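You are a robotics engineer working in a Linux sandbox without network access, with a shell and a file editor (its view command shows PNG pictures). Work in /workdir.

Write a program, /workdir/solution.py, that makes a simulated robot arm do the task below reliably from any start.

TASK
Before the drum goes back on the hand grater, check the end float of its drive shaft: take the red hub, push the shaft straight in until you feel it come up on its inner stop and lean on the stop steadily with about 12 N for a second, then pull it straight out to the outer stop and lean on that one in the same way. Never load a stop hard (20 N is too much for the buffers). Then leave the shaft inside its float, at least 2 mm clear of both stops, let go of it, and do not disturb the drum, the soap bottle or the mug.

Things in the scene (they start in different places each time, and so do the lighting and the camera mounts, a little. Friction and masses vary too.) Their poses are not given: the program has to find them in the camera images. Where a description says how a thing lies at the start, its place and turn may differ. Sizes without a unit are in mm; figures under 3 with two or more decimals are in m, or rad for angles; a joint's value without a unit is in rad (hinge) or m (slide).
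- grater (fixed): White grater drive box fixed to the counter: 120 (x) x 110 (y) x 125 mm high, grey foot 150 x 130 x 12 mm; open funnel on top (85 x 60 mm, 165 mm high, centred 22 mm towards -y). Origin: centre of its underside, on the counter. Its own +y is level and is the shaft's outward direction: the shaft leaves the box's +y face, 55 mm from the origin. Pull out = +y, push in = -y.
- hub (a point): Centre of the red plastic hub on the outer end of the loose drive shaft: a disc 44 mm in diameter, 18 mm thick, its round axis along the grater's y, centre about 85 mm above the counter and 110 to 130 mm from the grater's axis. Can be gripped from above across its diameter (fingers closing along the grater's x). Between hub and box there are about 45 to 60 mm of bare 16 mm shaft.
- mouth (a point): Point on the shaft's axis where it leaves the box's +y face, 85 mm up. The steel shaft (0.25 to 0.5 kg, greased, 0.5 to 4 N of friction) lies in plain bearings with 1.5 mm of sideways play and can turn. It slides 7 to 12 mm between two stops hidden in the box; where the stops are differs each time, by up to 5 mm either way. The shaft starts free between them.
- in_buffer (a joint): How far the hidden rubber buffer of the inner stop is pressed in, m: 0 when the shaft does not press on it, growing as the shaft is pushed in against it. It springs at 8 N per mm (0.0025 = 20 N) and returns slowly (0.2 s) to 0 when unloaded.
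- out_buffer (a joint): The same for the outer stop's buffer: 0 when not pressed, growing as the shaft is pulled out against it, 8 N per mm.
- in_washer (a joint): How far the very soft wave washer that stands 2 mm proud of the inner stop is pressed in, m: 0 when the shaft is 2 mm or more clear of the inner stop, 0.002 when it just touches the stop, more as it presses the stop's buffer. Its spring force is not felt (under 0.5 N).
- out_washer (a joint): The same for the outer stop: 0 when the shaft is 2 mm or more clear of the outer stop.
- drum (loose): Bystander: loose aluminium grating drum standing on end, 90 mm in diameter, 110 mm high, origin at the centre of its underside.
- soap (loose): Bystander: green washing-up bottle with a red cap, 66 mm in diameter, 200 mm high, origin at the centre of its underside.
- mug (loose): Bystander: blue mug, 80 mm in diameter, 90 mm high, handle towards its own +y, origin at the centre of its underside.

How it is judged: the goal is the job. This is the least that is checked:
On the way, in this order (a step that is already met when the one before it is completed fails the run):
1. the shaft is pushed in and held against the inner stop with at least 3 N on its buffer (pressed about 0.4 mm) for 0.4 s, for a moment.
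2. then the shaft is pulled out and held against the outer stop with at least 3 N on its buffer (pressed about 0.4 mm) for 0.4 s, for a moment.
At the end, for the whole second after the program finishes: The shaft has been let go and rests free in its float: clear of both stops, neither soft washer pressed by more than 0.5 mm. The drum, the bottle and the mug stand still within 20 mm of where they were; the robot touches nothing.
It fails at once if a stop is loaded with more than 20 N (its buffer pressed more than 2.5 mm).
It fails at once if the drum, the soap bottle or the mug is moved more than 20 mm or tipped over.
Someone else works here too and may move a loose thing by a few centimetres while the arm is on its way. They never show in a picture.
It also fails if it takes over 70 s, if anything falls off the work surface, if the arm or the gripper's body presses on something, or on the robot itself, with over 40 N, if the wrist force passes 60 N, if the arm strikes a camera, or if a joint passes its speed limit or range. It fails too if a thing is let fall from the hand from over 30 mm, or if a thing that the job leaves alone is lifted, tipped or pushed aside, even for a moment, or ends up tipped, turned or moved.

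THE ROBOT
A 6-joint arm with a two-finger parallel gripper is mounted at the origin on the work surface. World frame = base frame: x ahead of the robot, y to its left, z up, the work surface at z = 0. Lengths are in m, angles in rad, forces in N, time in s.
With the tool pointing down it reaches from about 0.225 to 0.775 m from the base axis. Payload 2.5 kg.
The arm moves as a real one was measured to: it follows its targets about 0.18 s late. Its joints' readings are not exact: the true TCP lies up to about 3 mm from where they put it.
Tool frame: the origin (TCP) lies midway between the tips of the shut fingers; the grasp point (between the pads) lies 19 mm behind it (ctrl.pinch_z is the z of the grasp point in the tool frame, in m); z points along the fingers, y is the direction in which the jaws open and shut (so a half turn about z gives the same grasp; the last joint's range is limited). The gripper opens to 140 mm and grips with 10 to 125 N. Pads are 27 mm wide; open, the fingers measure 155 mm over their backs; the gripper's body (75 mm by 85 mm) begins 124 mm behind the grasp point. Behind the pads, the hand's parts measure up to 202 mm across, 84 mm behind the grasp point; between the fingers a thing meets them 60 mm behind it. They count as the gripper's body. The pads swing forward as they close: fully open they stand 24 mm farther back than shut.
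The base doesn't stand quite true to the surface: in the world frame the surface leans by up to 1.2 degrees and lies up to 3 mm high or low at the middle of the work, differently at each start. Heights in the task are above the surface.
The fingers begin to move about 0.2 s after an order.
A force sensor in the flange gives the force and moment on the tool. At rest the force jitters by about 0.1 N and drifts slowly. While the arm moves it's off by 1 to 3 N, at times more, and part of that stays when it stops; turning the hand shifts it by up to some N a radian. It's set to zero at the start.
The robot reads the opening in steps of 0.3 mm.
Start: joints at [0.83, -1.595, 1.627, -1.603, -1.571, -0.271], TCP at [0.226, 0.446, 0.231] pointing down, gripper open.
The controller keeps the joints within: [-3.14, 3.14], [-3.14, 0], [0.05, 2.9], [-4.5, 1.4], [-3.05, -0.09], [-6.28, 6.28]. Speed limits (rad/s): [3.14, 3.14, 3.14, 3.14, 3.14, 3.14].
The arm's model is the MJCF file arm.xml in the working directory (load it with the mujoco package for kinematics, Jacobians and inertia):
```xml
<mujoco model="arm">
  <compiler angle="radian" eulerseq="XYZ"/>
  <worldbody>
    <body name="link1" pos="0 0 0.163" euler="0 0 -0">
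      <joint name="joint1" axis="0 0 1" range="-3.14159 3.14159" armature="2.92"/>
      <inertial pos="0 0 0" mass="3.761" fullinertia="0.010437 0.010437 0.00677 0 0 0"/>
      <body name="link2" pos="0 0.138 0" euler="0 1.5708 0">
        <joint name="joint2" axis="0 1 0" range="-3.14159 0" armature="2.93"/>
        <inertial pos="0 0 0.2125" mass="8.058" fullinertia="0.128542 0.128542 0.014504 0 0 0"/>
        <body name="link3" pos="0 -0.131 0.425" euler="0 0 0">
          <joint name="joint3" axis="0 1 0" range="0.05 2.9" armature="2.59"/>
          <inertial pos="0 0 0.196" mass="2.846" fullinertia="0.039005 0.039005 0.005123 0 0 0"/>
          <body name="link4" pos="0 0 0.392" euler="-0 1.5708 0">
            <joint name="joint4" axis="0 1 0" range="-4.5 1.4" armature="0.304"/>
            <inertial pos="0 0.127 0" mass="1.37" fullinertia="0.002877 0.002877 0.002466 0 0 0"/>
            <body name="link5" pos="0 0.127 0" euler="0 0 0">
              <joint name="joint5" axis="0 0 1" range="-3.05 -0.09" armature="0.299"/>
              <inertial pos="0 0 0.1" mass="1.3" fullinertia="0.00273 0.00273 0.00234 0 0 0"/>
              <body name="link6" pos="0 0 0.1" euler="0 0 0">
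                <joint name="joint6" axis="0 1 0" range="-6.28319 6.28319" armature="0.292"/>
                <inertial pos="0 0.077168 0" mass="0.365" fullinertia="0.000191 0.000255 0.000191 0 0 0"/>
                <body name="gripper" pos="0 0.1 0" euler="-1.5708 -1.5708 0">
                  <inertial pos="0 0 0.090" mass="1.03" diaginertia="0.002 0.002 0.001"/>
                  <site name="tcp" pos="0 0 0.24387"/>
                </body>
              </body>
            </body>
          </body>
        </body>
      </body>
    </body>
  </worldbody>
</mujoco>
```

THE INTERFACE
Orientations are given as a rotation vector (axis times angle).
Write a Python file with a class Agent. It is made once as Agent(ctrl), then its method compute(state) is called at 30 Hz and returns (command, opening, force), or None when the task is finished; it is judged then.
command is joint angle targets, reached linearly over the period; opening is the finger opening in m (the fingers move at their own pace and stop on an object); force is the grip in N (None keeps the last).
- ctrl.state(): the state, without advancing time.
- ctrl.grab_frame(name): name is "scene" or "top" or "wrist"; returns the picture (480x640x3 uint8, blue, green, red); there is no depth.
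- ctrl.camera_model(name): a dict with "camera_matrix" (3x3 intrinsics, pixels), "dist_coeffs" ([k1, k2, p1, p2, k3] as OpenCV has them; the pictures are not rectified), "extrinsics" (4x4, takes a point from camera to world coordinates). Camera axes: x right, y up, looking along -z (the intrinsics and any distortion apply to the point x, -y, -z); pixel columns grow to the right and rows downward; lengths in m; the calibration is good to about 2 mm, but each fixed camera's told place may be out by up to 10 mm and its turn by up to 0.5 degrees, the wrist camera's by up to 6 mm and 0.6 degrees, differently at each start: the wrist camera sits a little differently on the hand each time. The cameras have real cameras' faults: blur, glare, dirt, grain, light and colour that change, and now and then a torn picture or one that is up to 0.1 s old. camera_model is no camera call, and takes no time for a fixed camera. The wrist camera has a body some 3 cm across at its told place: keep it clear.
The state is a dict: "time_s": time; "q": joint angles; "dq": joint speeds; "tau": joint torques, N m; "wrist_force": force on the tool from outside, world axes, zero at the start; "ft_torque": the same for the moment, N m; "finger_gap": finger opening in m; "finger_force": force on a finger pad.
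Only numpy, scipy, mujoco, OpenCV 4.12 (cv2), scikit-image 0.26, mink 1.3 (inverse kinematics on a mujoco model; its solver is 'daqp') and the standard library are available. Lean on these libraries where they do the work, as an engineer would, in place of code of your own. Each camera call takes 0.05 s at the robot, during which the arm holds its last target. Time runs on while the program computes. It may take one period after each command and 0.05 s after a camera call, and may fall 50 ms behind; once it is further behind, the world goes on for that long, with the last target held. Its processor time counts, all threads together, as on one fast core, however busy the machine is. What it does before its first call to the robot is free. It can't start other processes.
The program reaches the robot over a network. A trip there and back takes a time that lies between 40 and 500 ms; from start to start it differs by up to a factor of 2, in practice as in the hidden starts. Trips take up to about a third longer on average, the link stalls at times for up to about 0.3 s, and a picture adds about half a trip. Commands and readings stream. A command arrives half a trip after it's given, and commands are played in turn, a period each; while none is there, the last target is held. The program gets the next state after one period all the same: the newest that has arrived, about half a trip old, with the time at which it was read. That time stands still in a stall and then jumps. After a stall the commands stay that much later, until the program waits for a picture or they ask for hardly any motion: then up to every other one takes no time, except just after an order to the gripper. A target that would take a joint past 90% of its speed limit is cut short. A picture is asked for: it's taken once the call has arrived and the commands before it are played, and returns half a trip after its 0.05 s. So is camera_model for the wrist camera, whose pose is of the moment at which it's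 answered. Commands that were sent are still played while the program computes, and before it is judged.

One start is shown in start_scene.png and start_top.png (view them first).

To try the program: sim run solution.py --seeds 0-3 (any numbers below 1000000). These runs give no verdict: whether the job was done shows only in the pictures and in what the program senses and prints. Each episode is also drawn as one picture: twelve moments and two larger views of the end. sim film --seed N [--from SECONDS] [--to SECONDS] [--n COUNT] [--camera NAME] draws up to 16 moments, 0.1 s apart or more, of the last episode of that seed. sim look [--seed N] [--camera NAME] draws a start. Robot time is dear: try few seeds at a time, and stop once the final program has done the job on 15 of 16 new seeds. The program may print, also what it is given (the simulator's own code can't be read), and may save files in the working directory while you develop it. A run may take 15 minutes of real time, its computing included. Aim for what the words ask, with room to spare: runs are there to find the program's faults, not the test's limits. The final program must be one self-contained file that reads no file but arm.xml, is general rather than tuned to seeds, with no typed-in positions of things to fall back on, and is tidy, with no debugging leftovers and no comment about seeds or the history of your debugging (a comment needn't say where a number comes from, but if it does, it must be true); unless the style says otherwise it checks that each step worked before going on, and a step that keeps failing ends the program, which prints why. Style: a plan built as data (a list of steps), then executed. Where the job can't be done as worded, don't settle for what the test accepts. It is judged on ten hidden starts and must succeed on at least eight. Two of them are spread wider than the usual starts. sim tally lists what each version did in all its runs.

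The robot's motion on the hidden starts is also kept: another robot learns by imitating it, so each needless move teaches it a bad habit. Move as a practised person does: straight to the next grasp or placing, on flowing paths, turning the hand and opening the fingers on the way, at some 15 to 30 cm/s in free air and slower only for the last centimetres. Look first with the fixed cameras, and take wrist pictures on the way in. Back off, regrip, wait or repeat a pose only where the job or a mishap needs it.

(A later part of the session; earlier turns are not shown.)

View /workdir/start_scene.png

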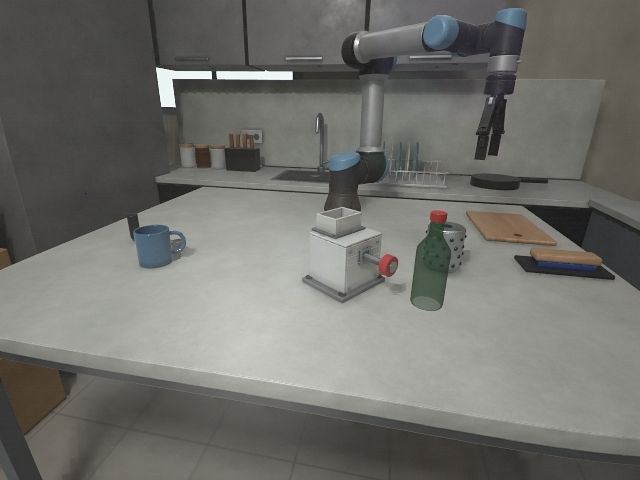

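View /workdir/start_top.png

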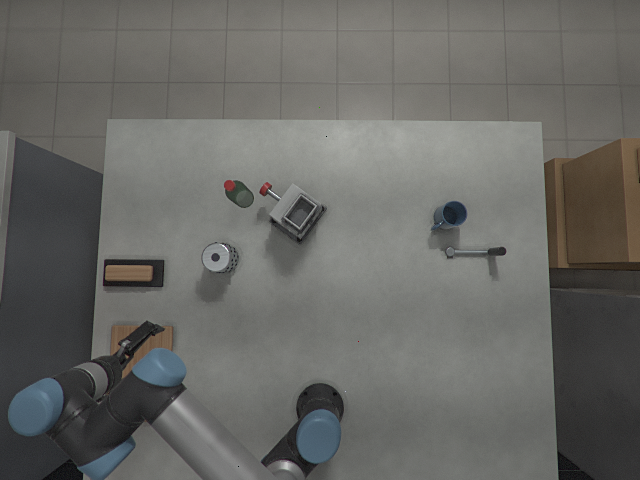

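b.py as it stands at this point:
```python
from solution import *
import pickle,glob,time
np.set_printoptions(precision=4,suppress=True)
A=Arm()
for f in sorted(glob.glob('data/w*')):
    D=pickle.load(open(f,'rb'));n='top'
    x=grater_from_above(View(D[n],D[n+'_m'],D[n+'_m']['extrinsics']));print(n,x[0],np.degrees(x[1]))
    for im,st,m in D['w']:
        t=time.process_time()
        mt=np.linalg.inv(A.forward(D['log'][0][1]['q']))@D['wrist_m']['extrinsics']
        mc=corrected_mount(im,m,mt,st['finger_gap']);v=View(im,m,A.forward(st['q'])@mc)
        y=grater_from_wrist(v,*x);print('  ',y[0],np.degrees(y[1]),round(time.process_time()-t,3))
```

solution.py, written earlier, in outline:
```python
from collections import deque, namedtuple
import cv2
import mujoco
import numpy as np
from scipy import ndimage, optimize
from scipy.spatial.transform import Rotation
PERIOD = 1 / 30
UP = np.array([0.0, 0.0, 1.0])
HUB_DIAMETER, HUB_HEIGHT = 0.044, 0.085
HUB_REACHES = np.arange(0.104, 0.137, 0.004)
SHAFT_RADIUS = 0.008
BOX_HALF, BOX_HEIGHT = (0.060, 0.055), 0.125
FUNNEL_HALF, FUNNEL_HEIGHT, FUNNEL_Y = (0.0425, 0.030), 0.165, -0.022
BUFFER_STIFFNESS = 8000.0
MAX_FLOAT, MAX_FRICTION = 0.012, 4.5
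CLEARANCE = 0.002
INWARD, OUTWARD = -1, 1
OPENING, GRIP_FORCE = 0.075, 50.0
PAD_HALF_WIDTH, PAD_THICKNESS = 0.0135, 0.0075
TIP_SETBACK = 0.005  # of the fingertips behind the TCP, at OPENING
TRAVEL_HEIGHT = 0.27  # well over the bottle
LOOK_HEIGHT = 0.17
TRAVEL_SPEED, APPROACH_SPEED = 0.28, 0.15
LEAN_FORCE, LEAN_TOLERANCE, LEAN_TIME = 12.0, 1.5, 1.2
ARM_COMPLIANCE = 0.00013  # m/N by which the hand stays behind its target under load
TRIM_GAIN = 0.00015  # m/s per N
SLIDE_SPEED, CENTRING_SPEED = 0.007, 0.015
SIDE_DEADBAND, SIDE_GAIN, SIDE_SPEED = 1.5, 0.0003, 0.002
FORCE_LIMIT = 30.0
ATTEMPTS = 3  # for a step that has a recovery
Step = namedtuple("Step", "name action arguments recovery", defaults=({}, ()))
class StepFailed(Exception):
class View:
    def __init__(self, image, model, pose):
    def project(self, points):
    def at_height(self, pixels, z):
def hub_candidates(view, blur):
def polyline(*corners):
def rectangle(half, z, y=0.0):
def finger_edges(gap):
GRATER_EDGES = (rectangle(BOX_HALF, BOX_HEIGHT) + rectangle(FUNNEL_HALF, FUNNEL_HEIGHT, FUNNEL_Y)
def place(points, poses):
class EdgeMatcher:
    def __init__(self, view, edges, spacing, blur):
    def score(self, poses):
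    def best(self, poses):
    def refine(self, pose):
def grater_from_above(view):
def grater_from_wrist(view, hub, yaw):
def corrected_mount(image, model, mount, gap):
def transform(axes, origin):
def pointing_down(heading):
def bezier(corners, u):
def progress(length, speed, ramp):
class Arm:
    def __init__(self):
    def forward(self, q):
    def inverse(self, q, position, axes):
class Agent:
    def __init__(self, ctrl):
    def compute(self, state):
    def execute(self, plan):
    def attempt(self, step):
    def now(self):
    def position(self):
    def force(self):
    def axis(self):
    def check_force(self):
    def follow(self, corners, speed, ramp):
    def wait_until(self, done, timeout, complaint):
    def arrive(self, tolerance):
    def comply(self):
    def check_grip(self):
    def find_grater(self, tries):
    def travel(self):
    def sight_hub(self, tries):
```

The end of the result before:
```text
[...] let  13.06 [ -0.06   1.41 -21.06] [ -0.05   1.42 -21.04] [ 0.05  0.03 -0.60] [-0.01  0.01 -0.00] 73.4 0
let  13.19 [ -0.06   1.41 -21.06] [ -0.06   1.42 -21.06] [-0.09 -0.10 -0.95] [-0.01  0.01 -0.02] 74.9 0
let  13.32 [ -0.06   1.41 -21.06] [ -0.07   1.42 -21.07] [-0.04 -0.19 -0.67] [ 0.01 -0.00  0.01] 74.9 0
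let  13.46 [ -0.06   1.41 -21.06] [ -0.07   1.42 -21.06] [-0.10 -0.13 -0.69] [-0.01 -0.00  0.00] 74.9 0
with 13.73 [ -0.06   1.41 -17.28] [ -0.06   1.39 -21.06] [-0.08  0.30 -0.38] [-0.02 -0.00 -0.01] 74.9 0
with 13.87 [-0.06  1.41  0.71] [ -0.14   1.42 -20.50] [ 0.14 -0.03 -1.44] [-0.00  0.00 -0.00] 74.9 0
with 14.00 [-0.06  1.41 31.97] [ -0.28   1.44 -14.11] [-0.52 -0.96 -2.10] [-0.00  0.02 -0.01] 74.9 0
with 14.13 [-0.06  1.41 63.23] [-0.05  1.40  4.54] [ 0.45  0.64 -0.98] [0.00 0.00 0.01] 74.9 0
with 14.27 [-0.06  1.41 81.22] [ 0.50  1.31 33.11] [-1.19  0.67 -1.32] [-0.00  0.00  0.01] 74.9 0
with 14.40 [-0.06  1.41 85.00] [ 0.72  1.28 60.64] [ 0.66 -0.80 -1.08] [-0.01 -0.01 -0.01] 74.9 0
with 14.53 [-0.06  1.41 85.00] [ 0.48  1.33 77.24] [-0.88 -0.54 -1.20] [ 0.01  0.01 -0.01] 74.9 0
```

```bash
cd /workdir; cat > c.py <<'E'
from solution import *
import pickle,glob
from skimage.registration import phase_cross_correlation as pcc
np.set_printoptions(precision=2,suppress=True)
A=Arm();T=[]
for f in sorted(glob.glob('data/r*')):
    D=pickle.load(open(f,'rb'));y=D['yaw'];ax=np.array([-np.sin(y),np.cos(y),0]);lat=np.array([np.cos(y),np.sin(y),0])
    mc=corrected_mount(D['frames'][1][1],D['model'],D['mount'],.075);R=[]
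    X,Y=np.meshgrid(np.arange(-.03,.03,.0002),np.arange(.03,-.09,-.0002))
    for n,im,st in D['frames'][2:]:
        v=View(im,D['model'],A.forward(st['q'])@mc);u=v.project(D['hub']+X[...,None]*lat+Y[...,None]*ax).astype(np.float32)
        R.append(cv2.remap(im,u[...,0],u[...,1],cv2.INTER_CUBIC))
    def sh(a,b,r0,r1,c0,c1):
        m=cv2.matchTemplate(b,a[r0:r1,c0:c1],cv2.TM_CCOEFF_NORMED);_,s,_,l=cv2.minMaxLoc(m);return -(l[1]-r0)*.2
    hub=np.array([sh(R[0],r,60,240,80,220) for r in R]);box=np.array([sh(R[0],r,380,540,110,230) for r in R])
    rel=hub-box;print(f,'hub',hub,'box',box,'| clear of inner/outer after release',rel[4]-rel[1]-1.5,rel[2]-1.5-rel[4])
    T.append(np.hstack(R))
cv2.imwrite('m.png',np.vstack(T))
E
python3 c.py
```

View /workdir/m.png

```text
data/r473_-122.pkl hub [ 0.  -4.4  7.6  1.6  1.4] box [ 0.  -0.2  0.6  0.   0.8] | clear of inner/outer after release 3.3000000000000007 4.9
data/r577_-92.pkl hub [ 0.  -5.4  9.2  1.8  1.6] box [ 0.  -0.4  2.   0.2 10.6] | clear of inner/outer after release -5.500000000000002 14.700000000000003
data/r639_85.pkl hub [ 0.  -5.6  8.4  1.4  1.4] box [ 0.  -0.4  0.2 -0.4  0. ] | clear of inner/outer after release 5.1000000000000005 5.300000000000001
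```

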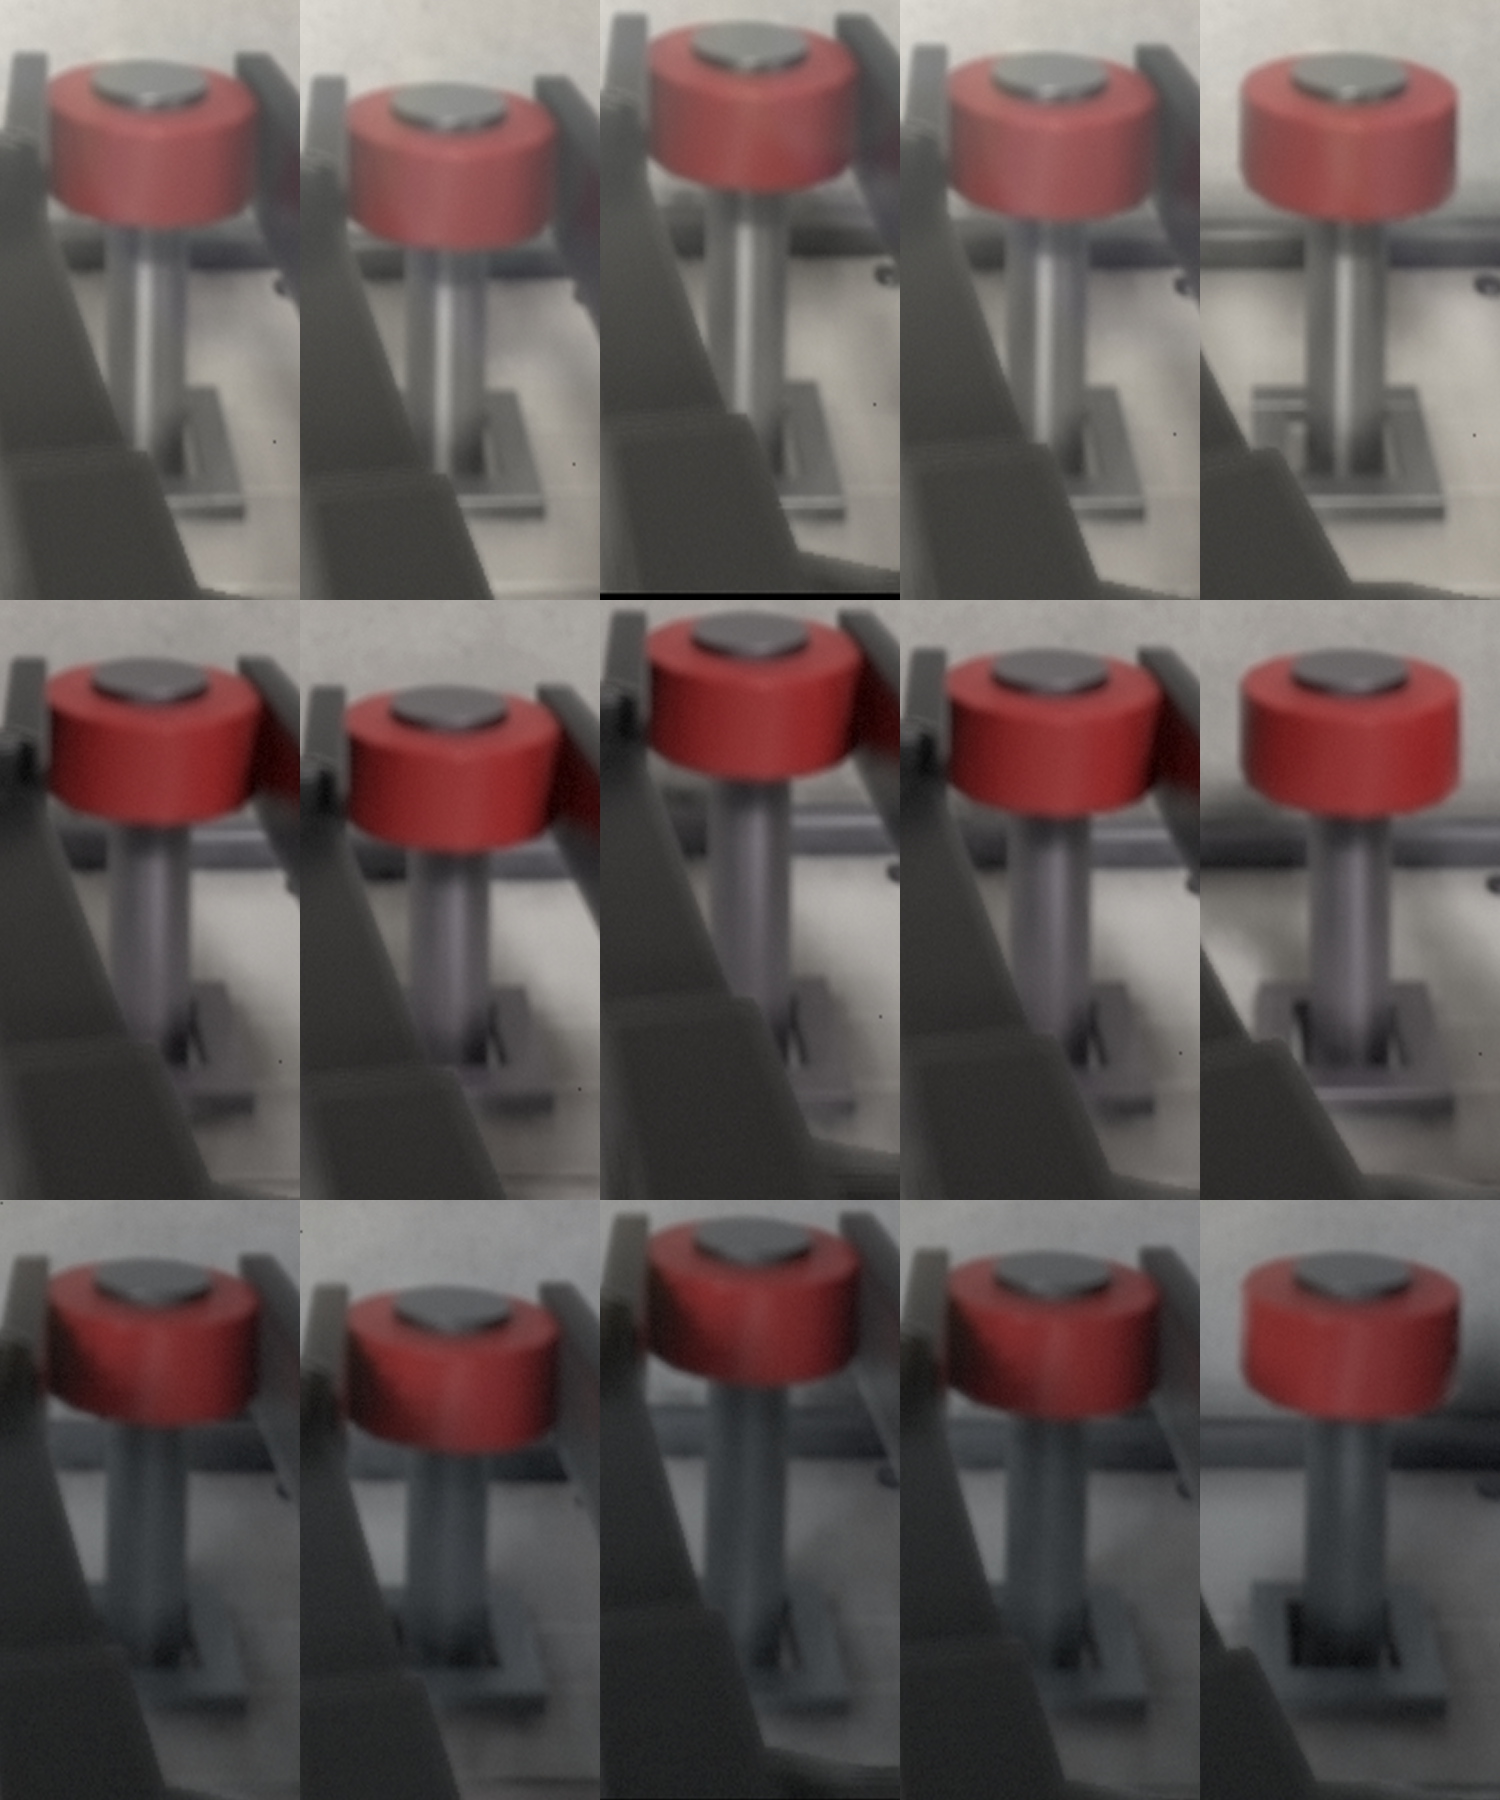

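```bash
cd /workdir; rm data/r*; sed -i 's/SNAP=True/SNAP=False/' devtail.py; cat solution.py devtail.py > dev.py; for s in 115 152 104 116 129 156; do sim run dev.py --seeds $s | grep -v -e drawn -e '^1 run'; done
cat solution.py > fault.py; cat >> fault.py <<'E'
_d=Agent.descend;_n=[0]
def bad(s):
    if not _n[0]: s.hub=s.hub+s.axis*0.03
    _n[0]+=1
    yield from _d(s)
PLAN[3]=PLAN[3]._replace(action=bad)
E
sim run fault.py --seeds 4
cat > b.py <<'E'
from solution import *
import pickle,glob
np.set_printoptions(precision=2,suppress=True)
sc=[];o=EdgeMatcher.refine
def r(s,p):
    x=o(s,p);sc.append(x);return x
EdgeMatcher.refine=r
T=[]
for f in sorted(glob.glob('data/r*')):
    D=pickle.load(open(f,'rb'));y=D['yaw'];R=np.array([[np.cos(y),np.sin(y),0],[-np.sin(y),np.cos(y),0],[0,0,1]])
    corrected_mount(D['frames'][-1][1],D['model'],D['mount'],.075)
    L=[l for l in D['log'] if l[0][:4] in('grip','lean','cent')]
    F=np.array([R@(l[1]['wrist_force']-l[4]) for l in L]);t=np.array([l[1]['time_s'] for l in D['log']])
    e=[l for l in D['log'] if l[0]=='let go'][-1]
    print(f,'fing',sc[-1][0][:2]*1e3,sc[-1][1].round(2),'maxF',abs(F).max(0),'side shift',(R@(L[-1][2]-L[0][2]))[::2]*1e3,'off centre %.2f'%((e[3]@R[1]-np.mean(list(D['stops'].values())))*1e3),'maxdt %.2f'%np.diff(t).max())
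    T.append(D['frames'][-1][1][120:420,150:550])
while len(T)%4:T.append(T[0]*0)
cv2.imwrite('m.png',np.vstack([np.hstack(T[i:i+4]) for i in range(0,len(T),4)]))
E
python3 b.py
```

View /workdir/m.png

```text
seed 115: ran (15.31 s, 0.07 s of it while the program computed)
  peaks (forces smoothed over 0.04 s; joint_speed as a share of its limit): {'wrist_N': 12.55, 'joint_speed': 0.29}
  printed:
    Leaned on the stop with 11.7 N, plus 0.6 N of friction.
    Leaned on the stop with 11.9 N, plus 0.9 N of friction.
    The end float is 9.2 mm.
    End float checked.
    data/r632_-53.pkl 18.5 ['top', 'wrist']
seed 152: ran (15.19 s, 0.06 s of it while the program computed)
  peaks (forces smoothed over 0.04 s; joint_speed as a share of its limit): {'wrist_N': 13.22, 'joint_speed': 0.27}
  printed:
    Leaned on the stop with 12.0 N, plus 0.9 N of friction.
    Leaned on the stop with 12.5 N, plus 1.4 N of friction.
    The end float is 9.7 mm.
    End float checked.
    data/r501_-159.pkl -6.2 ['top', 'wrist']
seed 104: ran (15.94 s, 0.06 s of it while the program computed)
  peaks (forces smoothed over 0.04 s; joint_speed as a share of its limit): {'wrist_N': 12.94, 'joint_speed': 0.23}
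  printed:
    Leaned on the stop with 11.6 N, plus 1.2 N of friction.
    Leaned on the stop with 11.4 N, plus 1.2 N of friction.
    The end float is 11.2 mm.
    End float checked.
    data/r677_122.pkl -2.1 ['top', 'wrist']
seed 116: ran (14.44 s, 0.08 s of it while the program computed)
  peaks (forces smoothed over 0.04 s; joint_speed as a share of its limit): {'wrist_N': 14.09, 'joint_speed': 0.42}
  printed:
    Leaned on the stop with 11.8 N, plus 0.8 N of friction.
    Leaned on the stop with 12.1 N, plus 0.3 N of friction.
    The end float is 9.5 mm.
    End float checked.
    data/r499_33.pkl 48.7 ['top', 'wrist']
seed 129: ran (15.08 s, 0.05 s of it while the program computed)
  peaks (forces smoothed over 0.04 s; joint_speed as a share of its limit): {'wrist_N': 13.73, 'joint_speed': 0.35}
  printed:
    Leaned on the stop with 12.3 N, plus 1.4 N of friction.
    Leaned on the stop with 12.2 N, plus 0.5 N of friction.
    The end float is 12.6 mm.
    End float checked.
    data/r425_-83.pkl 13.9 ['top', 'wrist']
seed 156: ran (15.27 s, 0.07 s of it while the program computed)
  peaks (forces smoothed over 0.04 s; joint_speed as a share of its limit): {'wrist_N': 14.15, 'joint_speed': 0.23}
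  printed:
    Leaned on the stop with 12.7 N, plus 1.5 N of friction.
    Leaned on the stop with 12.8 N, plus 1.3 N of friction.
    The end float is 8.8 mm.
    End float checked.
    data/r516_-152.pkl -46.2 ['top', 'wrist']
seed 4: ran (19.43 s, 0.05 s of it while the program computed)
  peaks (forces smoothed over 0.04 s; joint_speed as a share of its limit): {'wrist_N': 13.39, 'joint_speed': 0.21}
  printed:
    Trying 'grip the hub' again: the fingers are 0 mm apart, not on the hub.
    Leaned on the stop with 12.2 N, plus 1.2 N of friction.
    Leaned on the stop with 12.4 N, plus 1.2 N of friction.
    The end float is 12.4 mm.
    End float checked.
seed 4 drawn, picture: /workdir/pics/film_20_4.png
1 run
data/r425_-83.pkl fing [-3.12 -2.67] 0.53 maxF [ 1.7  14.04  5.65] side shift [0.12 0.04] off centre -0.04 maxdt 0.27
data/r499_33.pkl fing [ 4.95 -3.02] 0.69 maxF [ 1.42 13.25  6.68] side shift [0.05 0.04] off centre -0.03 maxdt 0.29
data/r501_-159.pkl fing [1.22 2.67] 0.51 maxF [ 1.97 14.13  4.58] side shift [-0.19  0.23] off centre -0.08 maxdt 0.25
data/r516_-152.pkl fing [-2.63  1.73] 0.54 maxF [ 1.92 14.49  2.03] side shift [-0.04  0.07] off centre -0.02 maxdt 0.24
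data/r632_-53.pkl fing [ 3.47 -0.56] 0.56 maxF [ 1.77 13.08  4.73] side shift [-0.19  0.17] off centre -0.07 maxdt 0.30
data/r677_122.pkl fing [-3.43 -0.91] 0.51 maxF [ 3.88 13.23  4.45] side shift [0.01 0.03] off centre -0.04 maxdt 0.28
```

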